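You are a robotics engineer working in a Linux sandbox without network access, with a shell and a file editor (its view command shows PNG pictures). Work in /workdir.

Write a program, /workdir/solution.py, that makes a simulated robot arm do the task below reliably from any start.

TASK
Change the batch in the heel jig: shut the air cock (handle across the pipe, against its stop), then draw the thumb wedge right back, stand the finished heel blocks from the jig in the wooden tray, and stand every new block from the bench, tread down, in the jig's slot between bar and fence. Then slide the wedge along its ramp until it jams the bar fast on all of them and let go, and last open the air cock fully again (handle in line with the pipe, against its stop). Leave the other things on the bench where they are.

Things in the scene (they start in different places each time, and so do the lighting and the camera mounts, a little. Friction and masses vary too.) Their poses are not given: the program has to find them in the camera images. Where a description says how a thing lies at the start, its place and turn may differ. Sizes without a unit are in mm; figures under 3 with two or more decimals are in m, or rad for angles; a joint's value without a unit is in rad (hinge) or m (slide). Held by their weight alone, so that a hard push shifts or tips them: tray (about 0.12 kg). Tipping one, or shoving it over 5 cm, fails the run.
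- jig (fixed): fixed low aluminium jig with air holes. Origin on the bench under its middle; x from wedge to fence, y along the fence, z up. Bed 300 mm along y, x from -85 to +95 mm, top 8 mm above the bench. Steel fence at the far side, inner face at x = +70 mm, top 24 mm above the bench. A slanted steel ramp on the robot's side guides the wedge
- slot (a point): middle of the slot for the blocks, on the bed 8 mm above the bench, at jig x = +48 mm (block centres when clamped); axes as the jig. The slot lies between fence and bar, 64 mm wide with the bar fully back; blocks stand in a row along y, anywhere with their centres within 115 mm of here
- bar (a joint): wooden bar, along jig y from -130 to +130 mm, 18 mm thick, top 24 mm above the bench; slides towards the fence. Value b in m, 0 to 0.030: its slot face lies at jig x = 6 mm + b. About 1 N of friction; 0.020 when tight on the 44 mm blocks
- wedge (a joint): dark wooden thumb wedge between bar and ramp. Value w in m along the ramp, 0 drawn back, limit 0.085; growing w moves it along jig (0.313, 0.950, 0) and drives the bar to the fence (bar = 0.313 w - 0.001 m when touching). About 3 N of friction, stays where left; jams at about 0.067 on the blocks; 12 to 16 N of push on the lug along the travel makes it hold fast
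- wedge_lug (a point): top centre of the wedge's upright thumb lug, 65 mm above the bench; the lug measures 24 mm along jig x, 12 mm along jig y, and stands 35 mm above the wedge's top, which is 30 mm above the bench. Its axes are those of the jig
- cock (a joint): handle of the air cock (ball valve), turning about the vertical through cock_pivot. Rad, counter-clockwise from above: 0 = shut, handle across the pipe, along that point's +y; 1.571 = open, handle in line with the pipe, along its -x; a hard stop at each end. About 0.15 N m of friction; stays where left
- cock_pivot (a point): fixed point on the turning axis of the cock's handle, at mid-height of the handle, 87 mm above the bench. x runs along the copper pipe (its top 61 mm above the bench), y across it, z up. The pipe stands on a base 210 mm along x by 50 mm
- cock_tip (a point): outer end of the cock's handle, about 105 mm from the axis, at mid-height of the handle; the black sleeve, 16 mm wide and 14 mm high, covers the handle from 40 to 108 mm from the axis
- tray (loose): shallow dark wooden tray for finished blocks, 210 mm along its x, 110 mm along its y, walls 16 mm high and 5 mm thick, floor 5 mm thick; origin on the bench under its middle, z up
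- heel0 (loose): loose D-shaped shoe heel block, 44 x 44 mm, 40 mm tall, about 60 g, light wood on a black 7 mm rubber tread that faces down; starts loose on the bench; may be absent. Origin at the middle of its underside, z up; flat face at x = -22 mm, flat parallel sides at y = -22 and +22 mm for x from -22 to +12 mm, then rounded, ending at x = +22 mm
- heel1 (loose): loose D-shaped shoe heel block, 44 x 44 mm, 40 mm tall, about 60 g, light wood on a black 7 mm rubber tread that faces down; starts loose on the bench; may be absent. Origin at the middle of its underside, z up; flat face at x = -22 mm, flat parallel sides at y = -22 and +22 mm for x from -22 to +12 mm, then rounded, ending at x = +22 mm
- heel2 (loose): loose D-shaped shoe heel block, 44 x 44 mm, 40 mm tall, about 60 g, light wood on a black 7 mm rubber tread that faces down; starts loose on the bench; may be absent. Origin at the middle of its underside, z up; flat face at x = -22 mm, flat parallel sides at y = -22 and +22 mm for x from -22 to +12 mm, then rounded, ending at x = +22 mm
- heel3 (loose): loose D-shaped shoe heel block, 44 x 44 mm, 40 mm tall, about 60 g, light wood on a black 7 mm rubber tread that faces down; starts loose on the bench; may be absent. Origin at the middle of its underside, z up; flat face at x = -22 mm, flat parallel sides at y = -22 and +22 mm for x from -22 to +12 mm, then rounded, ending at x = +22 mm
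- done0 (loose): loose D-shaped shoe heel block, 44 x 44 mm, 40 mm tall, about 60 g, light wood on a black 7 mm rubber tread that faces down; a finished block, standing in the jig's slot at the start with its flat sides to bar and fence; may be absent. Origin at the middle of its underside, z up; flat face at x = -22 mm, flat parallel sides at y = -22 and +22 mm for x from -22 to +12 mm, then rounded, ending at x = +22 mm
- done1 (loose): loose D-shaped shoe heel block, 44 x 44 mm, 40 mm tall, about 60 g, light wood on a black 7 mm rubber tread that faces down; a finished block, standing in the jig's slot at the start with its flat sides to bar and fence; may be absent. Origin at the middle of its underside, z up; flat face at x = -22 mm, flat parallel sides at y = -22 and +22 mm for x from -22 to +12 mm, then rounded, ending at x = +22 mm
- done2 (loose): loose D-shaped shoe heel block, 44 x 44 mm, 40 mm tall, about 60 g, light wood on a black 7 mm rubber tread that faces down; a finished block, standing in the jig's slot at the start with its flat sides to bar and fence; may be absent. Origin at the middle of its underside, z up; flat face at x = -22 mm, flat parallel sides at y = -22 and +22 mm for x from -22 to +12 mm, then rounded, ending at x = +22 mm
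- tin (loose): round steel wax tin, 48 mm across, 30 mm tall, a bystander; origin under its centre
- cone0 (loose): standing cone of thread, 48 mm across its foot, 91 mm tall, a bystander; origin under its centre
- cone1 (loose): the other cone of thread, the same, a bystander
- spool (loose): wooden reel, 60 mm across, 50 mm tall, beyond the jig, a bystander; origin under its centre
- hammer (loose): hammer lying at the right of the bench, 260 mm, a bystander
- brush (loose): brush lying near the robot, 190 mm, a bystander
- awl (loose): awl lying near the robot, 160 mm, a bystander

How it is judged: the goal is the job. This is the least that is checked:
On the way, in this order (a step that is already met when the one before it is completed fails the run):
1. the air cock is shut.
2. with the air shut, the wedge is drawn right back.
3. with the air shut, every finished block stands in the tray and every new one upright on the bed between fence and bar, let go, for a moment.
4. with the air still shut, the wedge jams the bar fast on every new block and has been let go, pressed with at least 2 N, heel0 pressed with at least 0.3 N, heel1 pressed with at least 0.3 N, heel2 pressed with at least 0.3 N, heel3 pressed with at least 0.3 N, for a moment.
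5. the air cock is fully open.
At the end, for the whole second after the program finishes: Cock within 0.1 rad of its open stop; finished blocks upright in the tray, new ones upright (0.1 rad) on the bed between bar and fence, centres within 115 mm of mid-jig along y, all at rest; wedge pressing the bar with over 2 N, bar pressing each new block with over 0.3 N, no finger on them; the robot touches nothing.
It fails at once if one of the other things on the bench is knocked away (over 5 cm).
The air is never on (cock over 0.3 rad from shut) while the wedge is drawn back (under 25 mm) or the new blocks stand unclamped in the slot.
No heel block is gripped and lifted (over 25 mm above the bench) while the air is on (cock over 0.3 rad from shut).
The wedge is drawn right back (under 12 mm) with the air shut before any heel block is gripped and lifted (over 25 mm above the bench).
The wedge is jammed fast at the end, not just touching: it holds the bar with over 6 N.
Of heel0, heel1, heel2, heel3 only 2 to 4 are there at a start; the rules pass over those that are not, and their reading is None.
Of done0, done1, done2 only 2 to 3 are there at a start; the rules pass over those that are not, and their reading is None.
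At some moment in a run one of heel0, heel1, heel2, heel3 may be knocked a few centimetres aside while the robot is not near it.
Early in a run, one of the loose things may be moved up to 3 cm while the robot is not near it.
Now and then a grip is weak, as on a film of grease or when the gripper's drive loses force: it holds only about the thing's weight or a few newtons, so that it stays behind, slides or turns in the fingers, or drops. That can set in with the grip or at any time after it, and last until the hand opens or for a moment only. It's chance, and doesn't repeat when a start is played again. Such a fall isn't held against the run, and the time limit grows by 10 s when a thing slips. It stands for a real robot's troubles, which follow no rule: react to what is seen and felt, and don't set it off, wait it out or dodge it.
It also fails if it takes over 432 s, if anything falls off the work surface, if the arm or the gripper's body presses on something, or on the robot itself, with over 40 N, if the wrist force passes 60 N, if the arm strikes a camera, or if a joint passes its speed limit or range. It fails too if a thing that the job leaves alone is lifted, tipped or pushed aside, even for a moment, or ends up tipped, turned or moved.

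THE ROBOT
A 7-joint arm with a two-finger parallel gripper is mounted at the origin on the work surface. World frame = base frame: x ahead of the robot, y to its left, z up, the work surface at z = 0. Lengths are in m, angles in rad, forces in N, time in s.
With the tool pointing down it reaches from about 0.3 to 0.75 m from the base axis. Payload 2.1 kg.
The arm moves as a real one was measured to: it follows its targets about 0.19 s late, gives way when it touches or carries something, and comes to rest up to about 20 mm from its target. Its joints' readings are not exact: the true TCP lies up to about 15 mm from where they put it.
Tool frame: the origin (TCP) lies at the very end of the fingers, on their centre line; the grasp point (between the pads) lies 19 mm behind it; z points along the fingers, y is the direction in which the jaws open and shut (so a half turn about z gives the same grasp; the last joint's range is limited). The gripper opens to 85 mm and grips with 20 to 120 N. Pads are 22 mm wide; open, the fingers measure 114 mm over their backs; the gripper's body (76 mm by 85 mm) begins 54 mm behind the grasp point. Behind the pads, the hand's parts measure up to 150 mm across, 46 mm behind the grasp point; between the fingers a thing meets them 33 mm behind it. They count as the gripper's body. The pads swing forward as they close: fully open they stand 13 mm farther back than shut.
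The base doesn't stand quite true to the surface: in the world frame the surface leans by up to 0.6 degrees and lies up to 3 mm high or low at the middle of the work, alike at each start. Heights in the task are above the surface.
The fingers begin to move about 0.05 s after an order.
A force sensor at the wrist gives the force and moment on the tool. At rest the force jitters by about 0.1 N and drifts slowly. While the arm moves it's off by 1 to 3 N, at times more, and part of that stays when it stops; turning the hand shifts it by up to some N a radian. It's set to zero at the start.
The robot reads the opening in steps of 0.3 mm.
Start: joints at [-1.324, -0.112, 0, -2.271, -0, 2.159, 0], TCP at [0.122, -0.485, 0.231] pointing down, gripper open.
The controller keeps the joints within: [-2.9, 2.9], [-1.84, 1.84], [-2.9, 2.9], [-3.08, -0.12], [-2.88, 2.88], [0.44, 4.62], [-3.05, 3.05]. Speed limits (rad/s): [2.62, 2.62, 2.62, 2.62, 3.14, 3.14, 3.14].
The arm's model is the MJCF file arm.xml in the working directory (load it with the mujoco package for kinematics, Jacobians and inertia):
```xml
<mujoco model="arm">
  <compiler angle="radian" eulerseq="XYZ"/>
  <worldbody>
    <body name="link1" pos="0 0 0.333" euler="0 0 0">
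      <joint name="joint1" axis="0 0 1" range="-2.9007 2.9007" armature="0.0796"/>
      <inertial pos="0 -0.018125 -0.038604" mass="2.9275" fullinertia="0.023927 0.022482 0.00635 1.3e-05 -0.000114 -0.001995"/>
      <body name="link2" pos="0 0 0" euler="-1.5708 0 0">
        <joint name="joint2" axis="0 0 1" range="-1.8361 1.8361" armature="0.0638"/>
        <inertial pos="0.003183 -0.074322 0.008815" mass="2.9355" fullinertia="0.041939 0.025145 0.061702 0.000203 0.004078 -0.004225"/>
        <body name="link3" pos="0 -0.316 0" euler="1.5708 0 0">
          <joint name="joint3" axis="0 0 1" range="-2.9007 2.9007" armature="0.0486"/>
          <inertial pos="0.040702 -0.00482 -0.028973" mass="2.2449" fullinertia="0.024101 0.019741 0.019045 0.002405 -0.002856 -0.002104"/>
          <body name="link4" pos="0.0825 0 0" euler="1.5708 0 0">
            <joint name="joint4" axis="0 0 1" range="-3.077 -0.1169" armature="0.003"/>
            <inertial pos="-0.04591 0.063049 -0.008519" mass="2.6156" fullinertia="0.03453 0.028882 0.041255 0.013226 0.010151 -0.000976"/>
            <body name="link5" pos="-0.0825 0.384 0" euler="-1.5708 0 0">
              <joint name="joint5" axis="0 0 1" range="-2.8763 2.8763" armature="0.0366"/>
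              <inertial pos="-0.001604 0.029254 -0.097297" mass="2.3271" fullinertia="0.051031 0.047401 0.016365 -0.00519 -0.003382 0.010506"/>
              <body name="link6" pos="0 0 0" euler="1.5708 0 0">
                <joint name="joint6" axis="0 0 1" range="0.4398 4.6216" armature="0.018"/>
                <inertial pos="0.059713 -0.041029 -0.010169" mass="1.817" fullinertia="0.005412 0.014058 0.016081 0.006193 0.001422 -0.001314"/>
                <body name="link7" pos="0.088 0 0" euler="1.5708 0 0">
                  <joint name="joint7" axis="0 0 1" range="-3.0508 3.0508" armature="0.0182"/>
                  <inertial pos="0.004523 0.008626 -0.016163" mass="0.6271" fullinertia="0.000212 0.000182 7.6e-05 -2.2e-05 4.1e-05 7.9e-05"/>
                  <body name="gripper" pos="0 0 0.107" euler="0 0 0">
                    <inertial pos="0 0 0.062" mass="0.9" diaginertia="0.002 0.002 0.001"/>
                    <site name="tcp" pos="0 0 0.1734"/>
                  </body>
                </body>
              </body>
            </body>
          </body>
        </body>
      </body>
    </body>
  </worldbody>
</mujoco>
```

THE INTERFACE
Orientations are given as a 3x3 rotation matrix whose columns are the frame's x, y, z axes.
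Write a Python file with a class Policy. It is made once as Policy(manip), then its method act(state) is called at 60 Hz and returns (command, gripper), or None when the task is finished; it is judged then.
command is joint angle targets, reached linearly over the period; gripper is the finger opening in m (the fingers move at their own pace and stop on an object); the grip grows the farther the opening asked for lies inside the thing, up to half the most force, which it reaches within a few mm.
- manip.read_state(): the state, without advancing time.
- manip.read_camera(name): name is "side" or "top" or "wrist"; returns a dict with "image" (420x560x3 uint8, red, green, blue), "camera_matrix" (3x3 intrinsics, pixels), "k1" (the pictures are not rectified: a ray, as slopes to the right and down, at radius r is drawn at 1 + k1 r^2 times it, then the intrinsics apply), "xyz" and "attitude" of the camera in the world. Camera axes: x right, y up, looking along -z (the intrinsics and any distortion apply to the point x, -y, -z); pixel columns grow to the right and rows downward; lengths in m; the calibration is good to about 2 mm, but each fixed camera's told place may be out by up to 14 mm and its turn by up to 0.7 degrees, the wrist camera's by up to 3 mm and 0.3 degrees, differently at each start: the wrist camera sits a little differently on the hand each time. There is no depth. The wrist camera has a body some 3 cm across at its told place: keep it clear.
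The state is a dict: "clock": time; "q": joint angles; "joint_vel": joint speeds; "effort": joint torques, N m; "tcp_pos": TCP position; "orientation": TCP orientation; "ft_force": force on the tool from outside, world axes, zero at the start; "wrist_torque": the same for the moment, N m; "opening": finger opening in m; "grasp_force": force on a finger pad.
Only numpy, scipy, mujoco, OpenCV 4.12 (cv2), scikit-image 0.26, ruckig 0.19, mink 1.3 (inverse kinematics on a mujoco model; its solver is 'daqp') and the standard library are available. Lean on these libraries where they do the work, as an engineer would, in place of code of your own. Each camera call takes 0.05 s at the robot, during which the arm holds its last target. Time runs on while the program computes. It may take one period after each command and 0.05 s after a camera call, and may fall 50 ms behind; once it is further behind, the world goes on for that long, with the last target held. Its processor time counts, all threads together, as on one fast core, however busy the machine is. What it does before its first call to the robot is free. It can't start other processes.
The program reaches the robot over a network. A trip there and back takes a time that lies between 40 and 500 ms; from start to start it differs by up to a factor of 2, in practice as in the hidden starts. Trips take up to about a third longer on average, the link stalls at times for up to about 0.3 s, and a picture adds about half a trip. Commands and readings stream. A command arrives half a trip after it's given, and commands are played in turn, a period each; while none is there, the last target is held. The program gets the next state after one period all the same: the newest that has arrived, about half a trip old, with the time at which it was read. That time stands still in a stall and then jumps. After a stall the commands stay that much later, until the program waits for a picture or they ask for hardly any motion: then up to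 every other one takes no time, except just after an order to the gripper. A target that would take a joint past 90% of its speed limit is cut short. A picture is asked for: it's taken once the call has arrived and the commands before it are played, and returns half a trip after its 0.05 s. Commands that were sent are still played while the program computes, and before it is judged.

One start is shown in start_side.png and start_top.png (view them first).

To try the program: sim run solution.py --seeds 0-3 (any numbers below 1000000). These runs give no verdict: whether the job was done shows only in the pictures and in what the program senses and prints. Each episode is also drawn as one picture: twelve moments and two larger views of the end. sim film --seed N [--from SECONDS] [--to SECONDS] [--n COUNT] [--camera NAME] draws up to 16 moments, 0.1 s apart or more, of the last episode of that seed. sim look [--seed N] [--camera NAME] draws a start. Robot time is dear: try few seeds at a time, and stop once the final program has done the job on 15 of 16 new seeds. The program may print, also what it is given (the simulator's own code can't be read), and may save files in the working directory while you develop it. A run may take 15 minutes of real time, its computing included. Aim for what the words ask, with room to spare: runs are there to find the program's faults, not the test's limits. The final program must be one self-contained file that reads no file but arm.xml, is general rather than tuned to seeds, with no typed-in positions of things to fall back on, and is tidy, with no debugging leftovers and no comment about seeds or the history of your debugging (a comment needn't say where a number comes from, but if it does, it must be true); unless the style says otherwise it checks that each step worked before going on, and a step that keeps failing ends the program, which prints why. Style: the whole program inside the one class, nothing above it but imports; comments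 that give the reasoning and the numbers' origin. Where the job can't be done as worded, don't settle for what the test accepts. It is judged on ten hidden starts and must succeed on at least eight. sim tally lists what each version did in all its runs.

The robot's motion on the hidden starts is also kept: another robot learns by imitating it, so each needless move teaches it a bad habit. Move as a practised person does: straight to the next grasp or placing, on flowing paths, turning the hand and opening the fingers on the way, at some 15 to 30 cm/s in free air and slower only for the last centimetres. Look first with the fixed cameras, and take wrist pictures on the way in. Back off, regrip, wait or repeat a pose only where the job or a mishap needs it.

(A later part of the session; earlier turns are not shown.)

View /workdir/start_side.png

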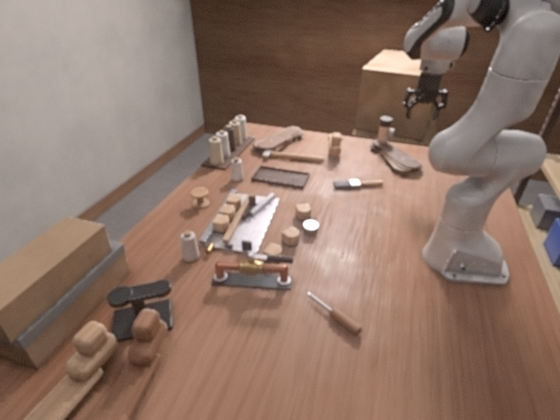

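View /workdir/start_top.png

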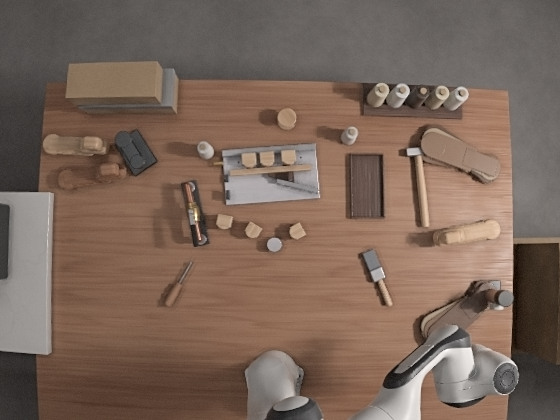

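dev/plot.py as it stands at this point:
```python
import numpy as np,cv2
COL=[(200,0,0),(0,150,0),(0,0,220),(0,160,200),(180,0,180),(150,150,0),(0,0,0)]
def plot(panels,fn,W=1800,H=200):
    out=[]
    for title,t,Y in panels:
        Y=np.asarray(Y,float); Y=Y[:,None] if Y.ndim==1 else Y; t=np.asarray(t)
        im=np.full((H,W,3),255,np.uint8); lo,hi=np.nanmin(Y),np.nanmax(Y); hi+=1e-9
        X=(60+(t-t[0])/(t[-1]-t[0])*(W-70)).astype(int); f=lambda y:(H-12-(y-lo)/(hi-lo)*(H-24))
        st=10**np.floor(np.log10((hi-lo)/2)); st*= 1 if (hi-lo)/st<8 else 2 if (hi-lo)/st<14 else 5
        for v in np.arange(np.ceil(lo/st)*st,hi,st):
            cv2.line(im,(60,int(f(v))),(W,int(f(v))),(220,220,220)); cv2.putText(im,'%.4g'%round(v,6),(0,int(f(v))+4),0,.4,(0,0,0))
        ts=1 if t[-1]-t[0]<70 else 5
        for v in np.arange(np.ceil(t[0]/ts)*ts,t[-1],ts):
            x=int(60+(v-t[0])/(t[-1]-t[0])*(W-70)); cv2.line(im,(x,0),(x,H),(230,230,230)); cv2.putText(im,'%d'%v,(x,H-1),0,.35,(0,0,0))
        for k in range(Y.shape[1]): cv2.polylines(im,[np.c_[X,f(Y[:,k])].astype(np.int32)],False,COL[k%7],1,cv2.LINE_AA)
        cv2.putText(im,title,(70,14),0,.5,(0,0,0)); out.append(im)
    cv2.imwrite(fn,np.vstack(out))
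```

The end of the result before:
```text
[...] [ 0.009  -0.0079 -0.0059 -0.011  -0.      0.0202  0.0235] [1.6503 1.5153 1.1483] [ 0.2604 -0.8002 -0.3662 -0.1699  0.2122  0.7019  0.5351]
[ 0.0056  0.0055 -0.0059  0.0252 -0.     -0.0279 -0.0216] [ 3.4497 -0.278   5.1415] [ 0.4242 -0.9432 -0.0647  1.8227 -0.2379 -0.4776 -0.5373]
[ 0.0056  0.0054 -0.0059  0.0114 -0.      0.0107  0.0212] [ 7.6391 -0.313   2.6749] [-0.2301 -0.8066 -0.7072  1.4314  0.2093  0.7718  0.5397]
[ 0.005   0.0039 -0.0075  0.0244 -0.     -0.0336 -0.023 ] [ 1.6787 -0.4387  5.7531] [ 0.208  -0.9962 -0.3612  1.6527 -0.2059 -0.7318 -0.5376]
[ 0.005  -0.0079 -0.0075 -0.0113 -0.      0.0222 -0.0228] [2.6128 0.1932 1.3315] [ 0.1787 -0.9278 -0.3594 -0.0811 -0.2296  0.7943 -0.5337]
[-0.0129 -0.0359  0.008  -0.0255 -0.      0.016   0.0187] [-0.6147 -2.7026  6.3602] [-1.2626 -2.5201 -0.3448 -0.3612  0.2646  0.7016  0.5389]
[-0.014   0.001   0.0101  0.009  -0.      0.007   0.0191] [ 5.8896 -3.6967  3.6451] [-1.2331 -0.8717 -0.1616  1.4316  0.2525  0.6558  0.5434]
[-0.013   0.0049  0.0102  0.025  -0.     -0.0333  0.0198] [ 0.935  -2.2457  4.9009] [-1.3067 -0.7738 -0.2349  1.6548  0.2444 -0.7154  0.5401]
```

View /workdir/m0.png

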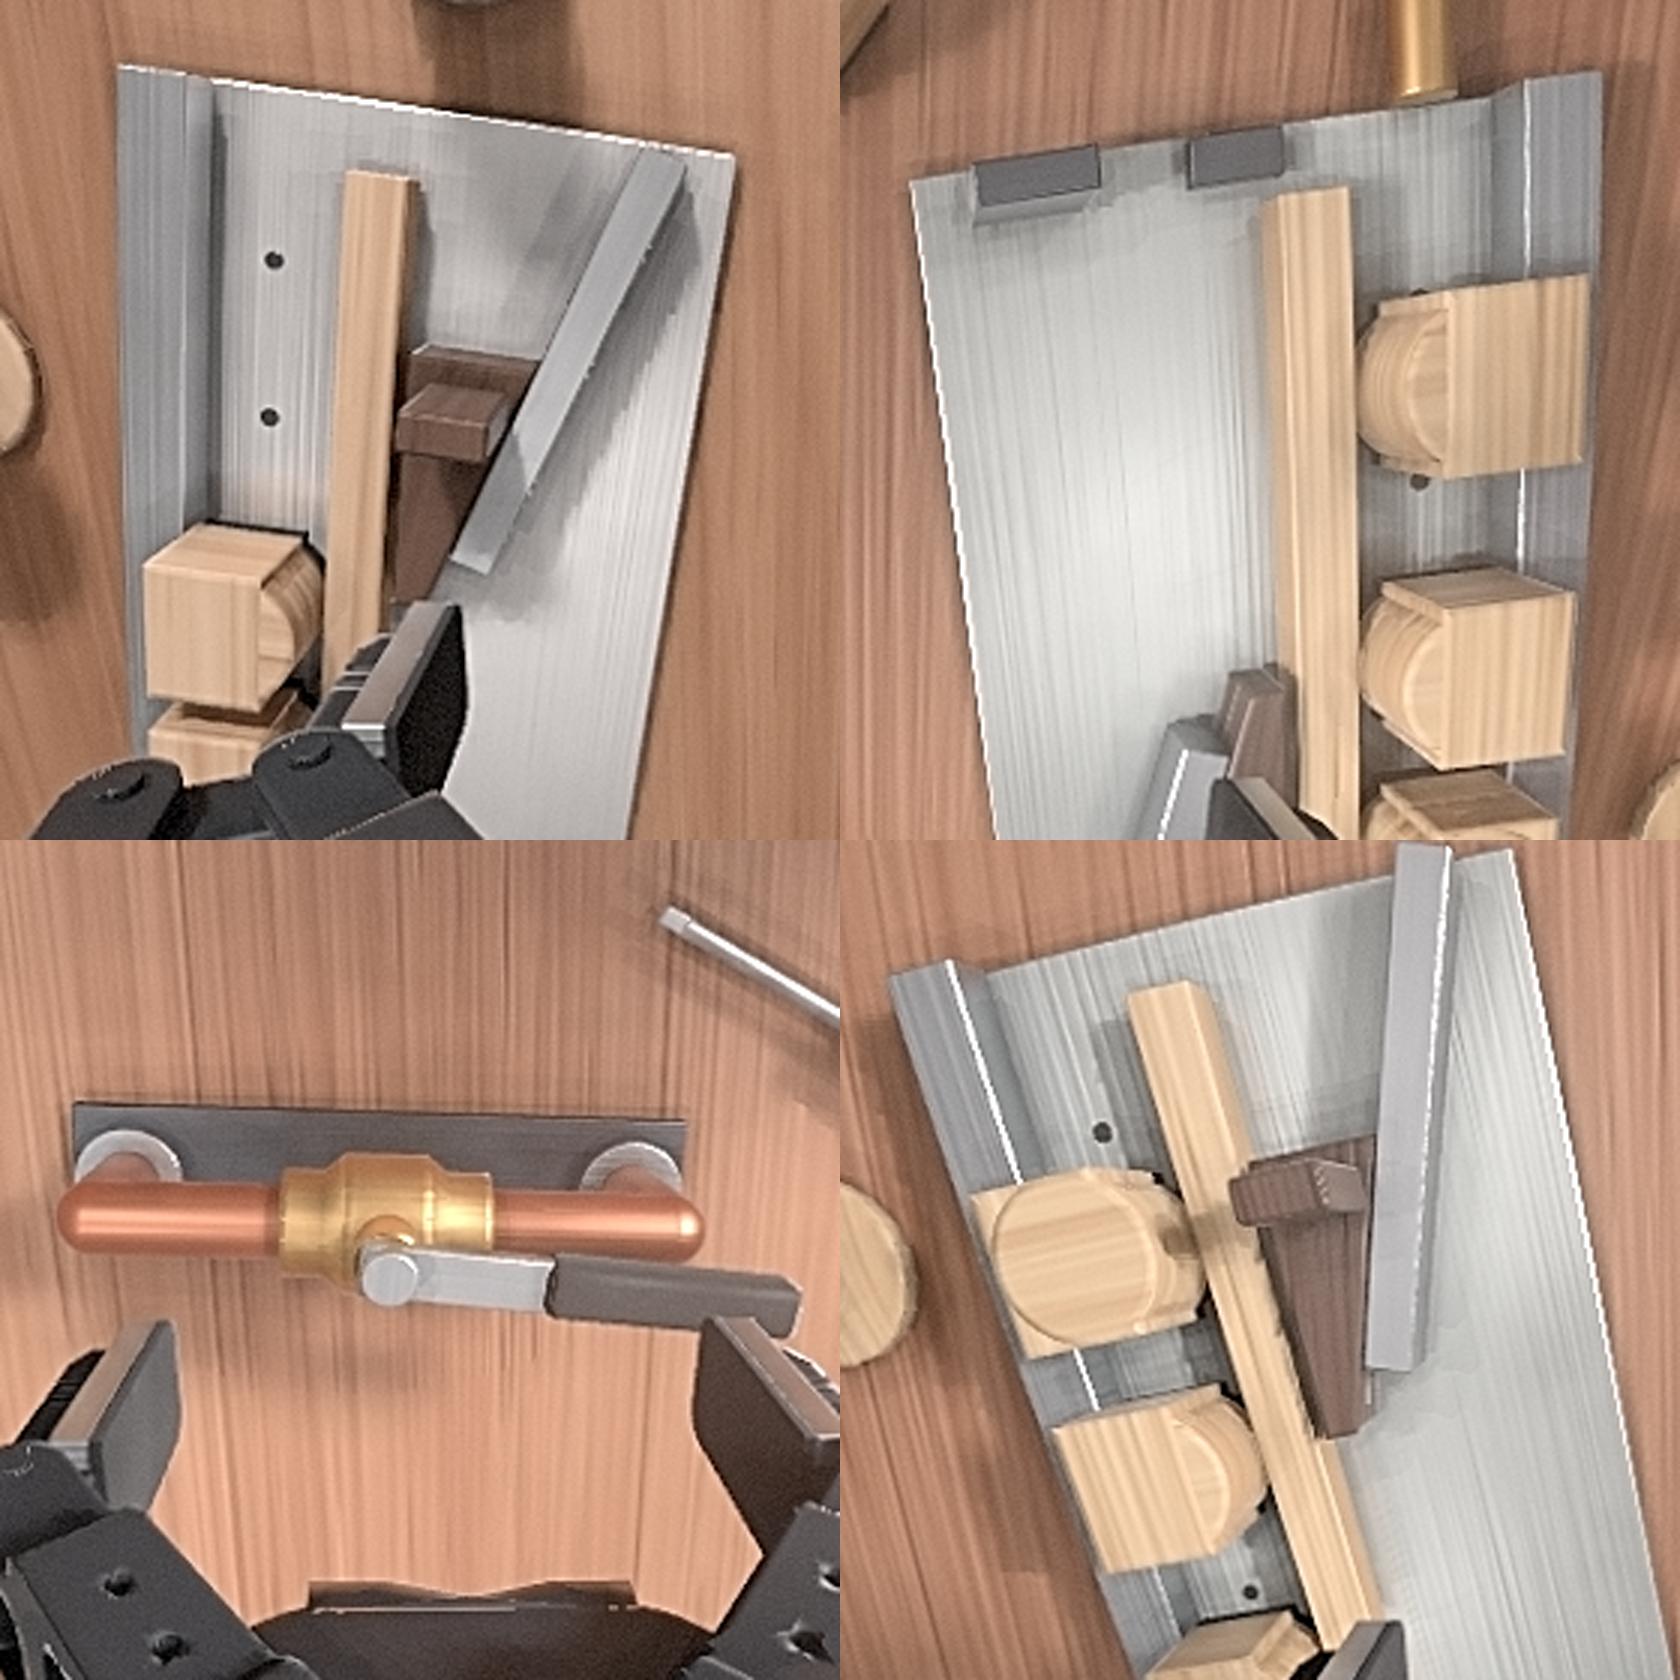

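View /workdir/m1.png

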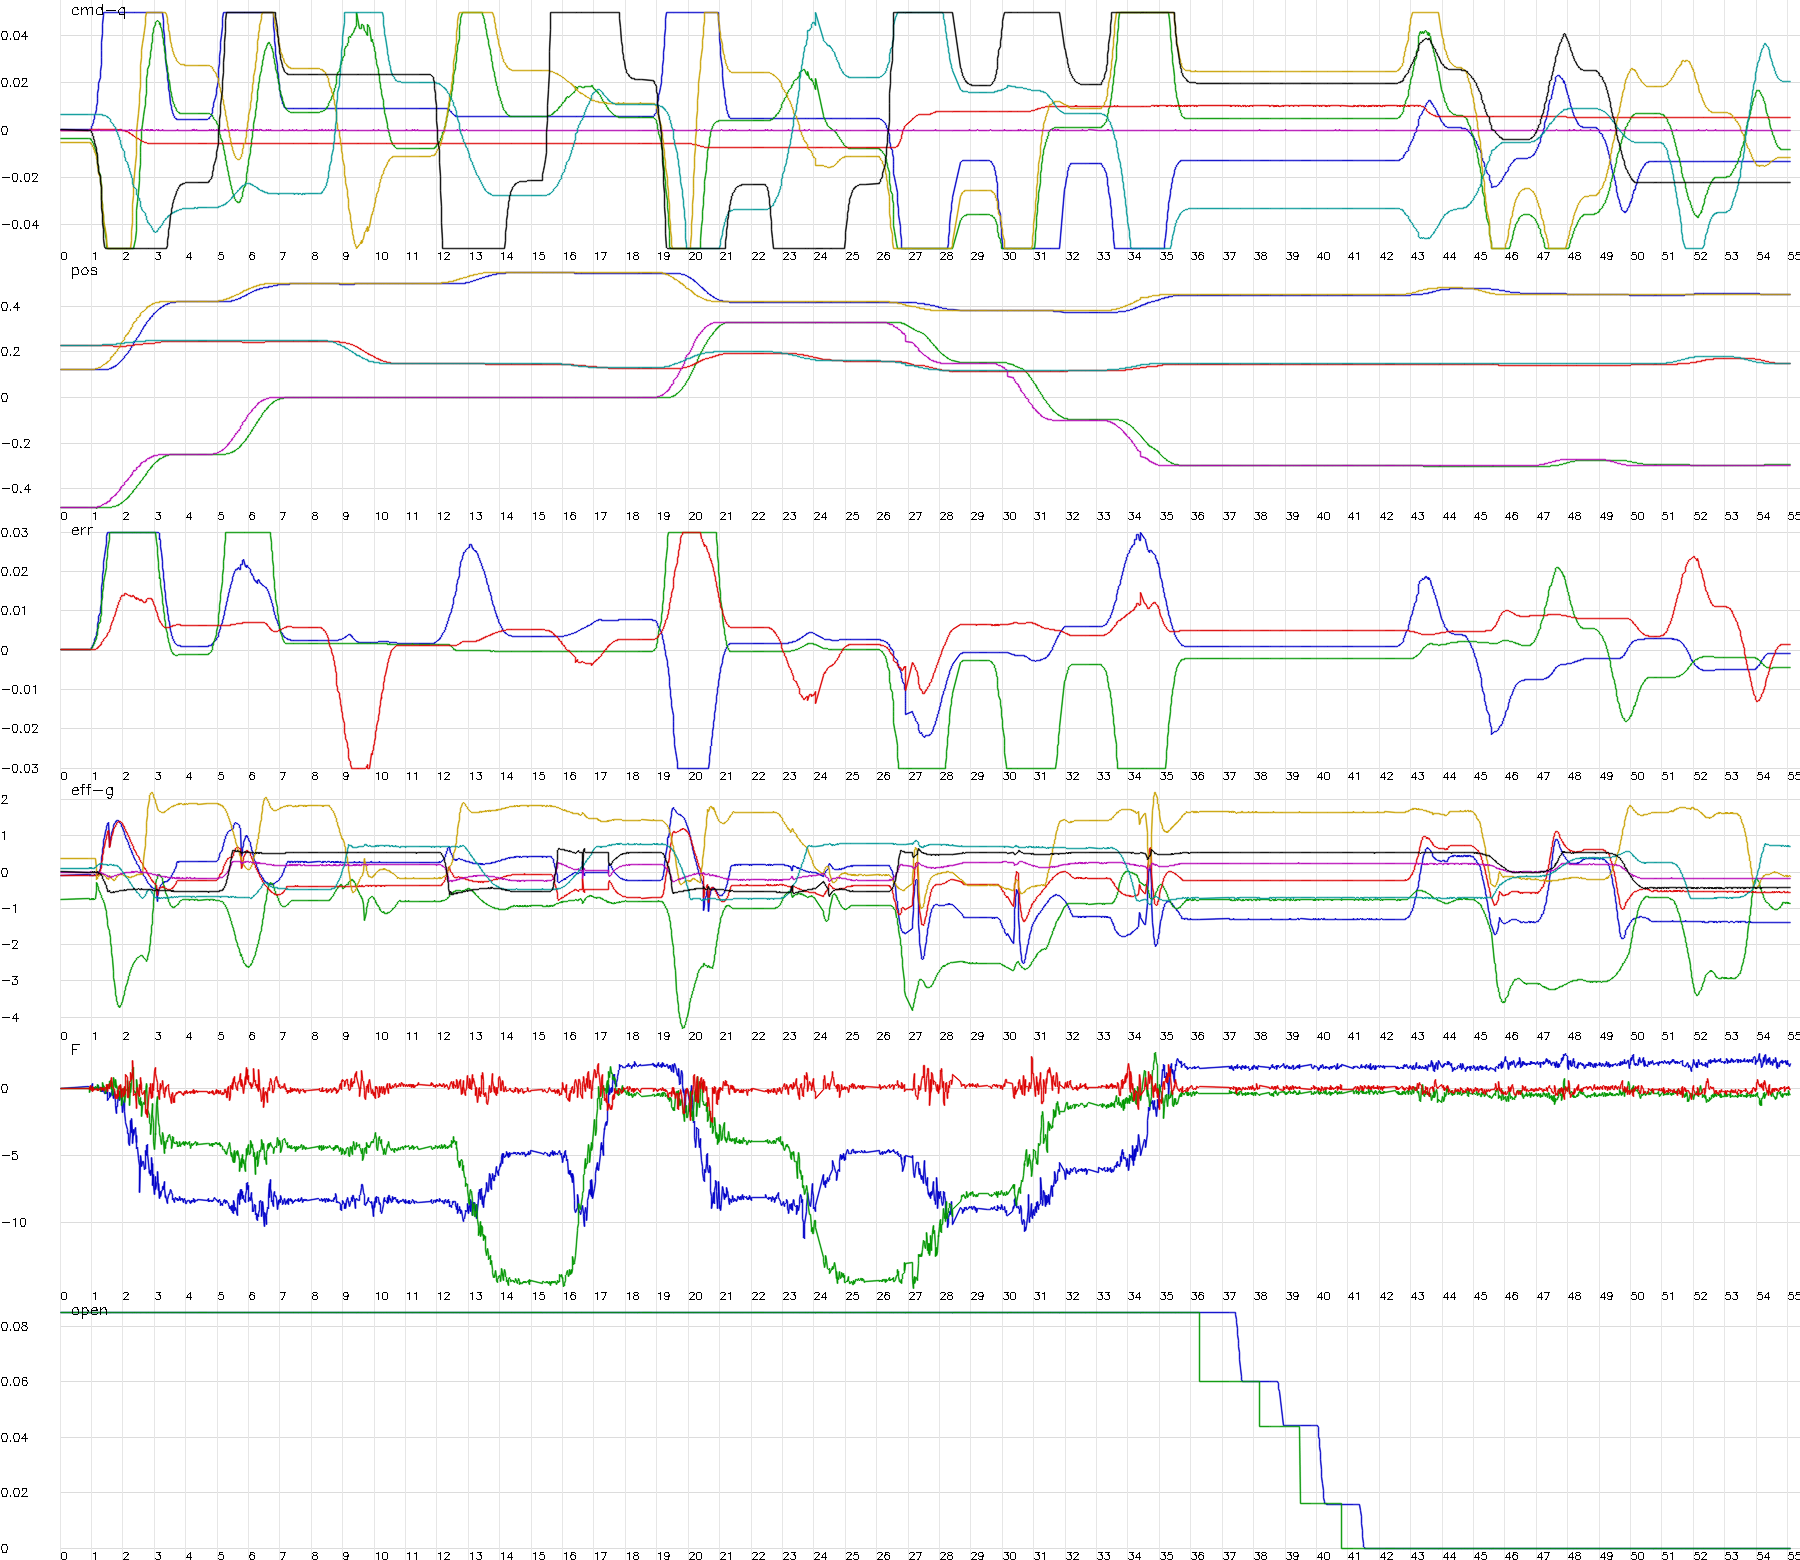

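```bash
cd /workdir; cat > dev/an3.py <<'EOF'
import pickle,glob,numpy as np,sys,mujoco
sys.path.insert(0,'dev'); from plot import plot
np.set_printoptions(precision=3,suppress=True,linewidth=170)
m=mujoco.MjModel.from_xml_path('arm.xml'); d=mujoco.MjData(m)
def fk(q):
    d.qpos[:]=q; mujoco.mj_forward(m,d); J=np.zeros((6,7)); mujoco.mj_jacSite(m,d,J[:3],J[3:],0); return d.site_xpos[0].copy(), d.qfrc_bias.copy(),J,d.site_xmat[0].reshape(3,3).copy()
from scipy.optimize import least_squares
for f in sorted(glob.glob('data/ex_*.pkl')):
    log,pics=pickle.load(open(f,'rb'))
    t=np.array([l[0]['clock'] for l in log]); q=np.array([l[0]['q'] for l in log]); c=np.array([l[1] for l in log])
    ef=np.array([l[0]['effort'] for l in log]); v=np.array([l[0]['joint_vel'] for l in log])
    idx=[i for i in range(40,len(t),3) if np.abs(c[i]-c[i-33]).max()<1e-5]
    K=[fk(q[i]) for i in idx]
    def res(x):
        r=[]
        for i,(p,g,J,R) in zip(idx,K):
            Jf=J.copy(); o=R[:,2]*x[9]; Jf[:3]+=np.cross(J[3:].T,o).T
            r.append((np.diag(x[:7])+Jf.T@np.diag([x[7]]*3+[x[8]]*3)@Jf)@(c[i]-q[i])+x[10:17]-(ef[i]-g))
        return np.ravel(r)
    s=least_squares(res,np.r_[40,30,50,25,35,25,10,750,15,-0.17,np.zeros(7)])
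    print(len(idx),s.x,s.fun.reshape(-1,7).std(0))
    G=np.array([fk(x)[1] for x in q]); e=ef-G
    for j in range(7):
        a=(v[:,j]>0.015)&(v[:,j]<0.1); b=(v[:,j]<-0.015)&(v[:,j]>-0.1)
        if a.sum() and b.sum(): print(j,np.percentile(e[a,j],[20,50,80]),np.percentile(e[b,j],[20,50,80]))
EOF
python dev/an3.py
```

```text
197 [ 41.636  29.389  48.677  26.181   5.851  24.819   9.712 391.047  14.776  -0.178  -0.086  -0.092  -0.072  -0.142  -0.007  -0.036   0.005] [0.028 0.032 0.023 0.018 0.012 0.009 0.022]
0 [0.063 0.359 0.889] [-1.694 -1.384 -1.064]
1 [-0.961 -0.738 -0.503] [-3.227 -2.947 -2.49 ]
2 [0.884 0.946 0.959] [-1.113 -1.024 -1.018]
3 [1.615 1.731 1.784] [-0.363 -0.187 -0.087]
5 [0.705 0.739 0.762] [-0.763 -0.724 -0.714]
6 [0.526 0.536 0.545] [-0.557 -0.529 -0.519]
197 [ 41.605  29.356  48.604  26.28  228.589  24.721   9.796 392.616  14.957  -0.178  -0.083  -0.089  -0.069  -0.147  -0.005  -0.038   0.001] [0.025 0.031 0.023 0.015 0.008 0.009 0.011]
0 [0.051 0.362 0.832] [-1.672 -1.282 -1.008]
1 [-0.962 -0.728 -0.506] [-3.241 -2.966 -2.492]
2 [0.727 0.953 0.977] [-1.123 -1.001 -0.947]
3 [1.593 1.733 1.792] [-0.356 -0.181 -0.064]
5 [0.711 0.737 0.765] [-0.758 -0.723 -0.713]
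6 [0.527 0.536 0.545] [-0.549 -0.529 -0.521]
```

```bash
cd /workdir; for s in $(seq 12 47); do sim look --seed $s --camera top >/dev/null; done; ls pics | wc -l; python -c "
import cv2,numpy as np
ims=[cv2.imread(f'pics/look_{i}.png') for i in range(15,51)]
c=[cv2.resize(i[90:310,110:440],None,fx=1.4,fy=1.4,interpolation=cv2.INTER_CUBIC) for i in ims]
cv2.imwrite('m1.png',np.vstack([np.hstack(c[i*4:i*4+4]) for i in range(5)]))
cv2.imwrite('m2.png',np.vstack([np.hstack(c[i*4:i*4+4]) for i in range(5,9)]))
rows=[]
for f in ['e0_0','e1_0','e0_6','e1_7']:
    im=cv2.imread(f'data/{f}.png').astype(np.float32); L=np.log(cv2.GaussianBlur(im,(0,0),.7)+8)
    u=L[...,2]-L[...,1]; v=L[...,1]-L[...,0]
    rows.append(np.hstack([np.clip(128+900*(v-u),0,255),np.clip(600*u,0,255),np.clip(600*v,0,255)]))
cv2.imwrite('m0.png',np.vstack(rows))
"
```

View /workdir/m0.png

View /workdir/m1.png

View /workdir/m2.png

```text
52
[ WARN:0@0.462] global loadsave.cpp:1063 imwrite_ Unsupported depth image for selected encoder is fallbacked to CV_8U.
```

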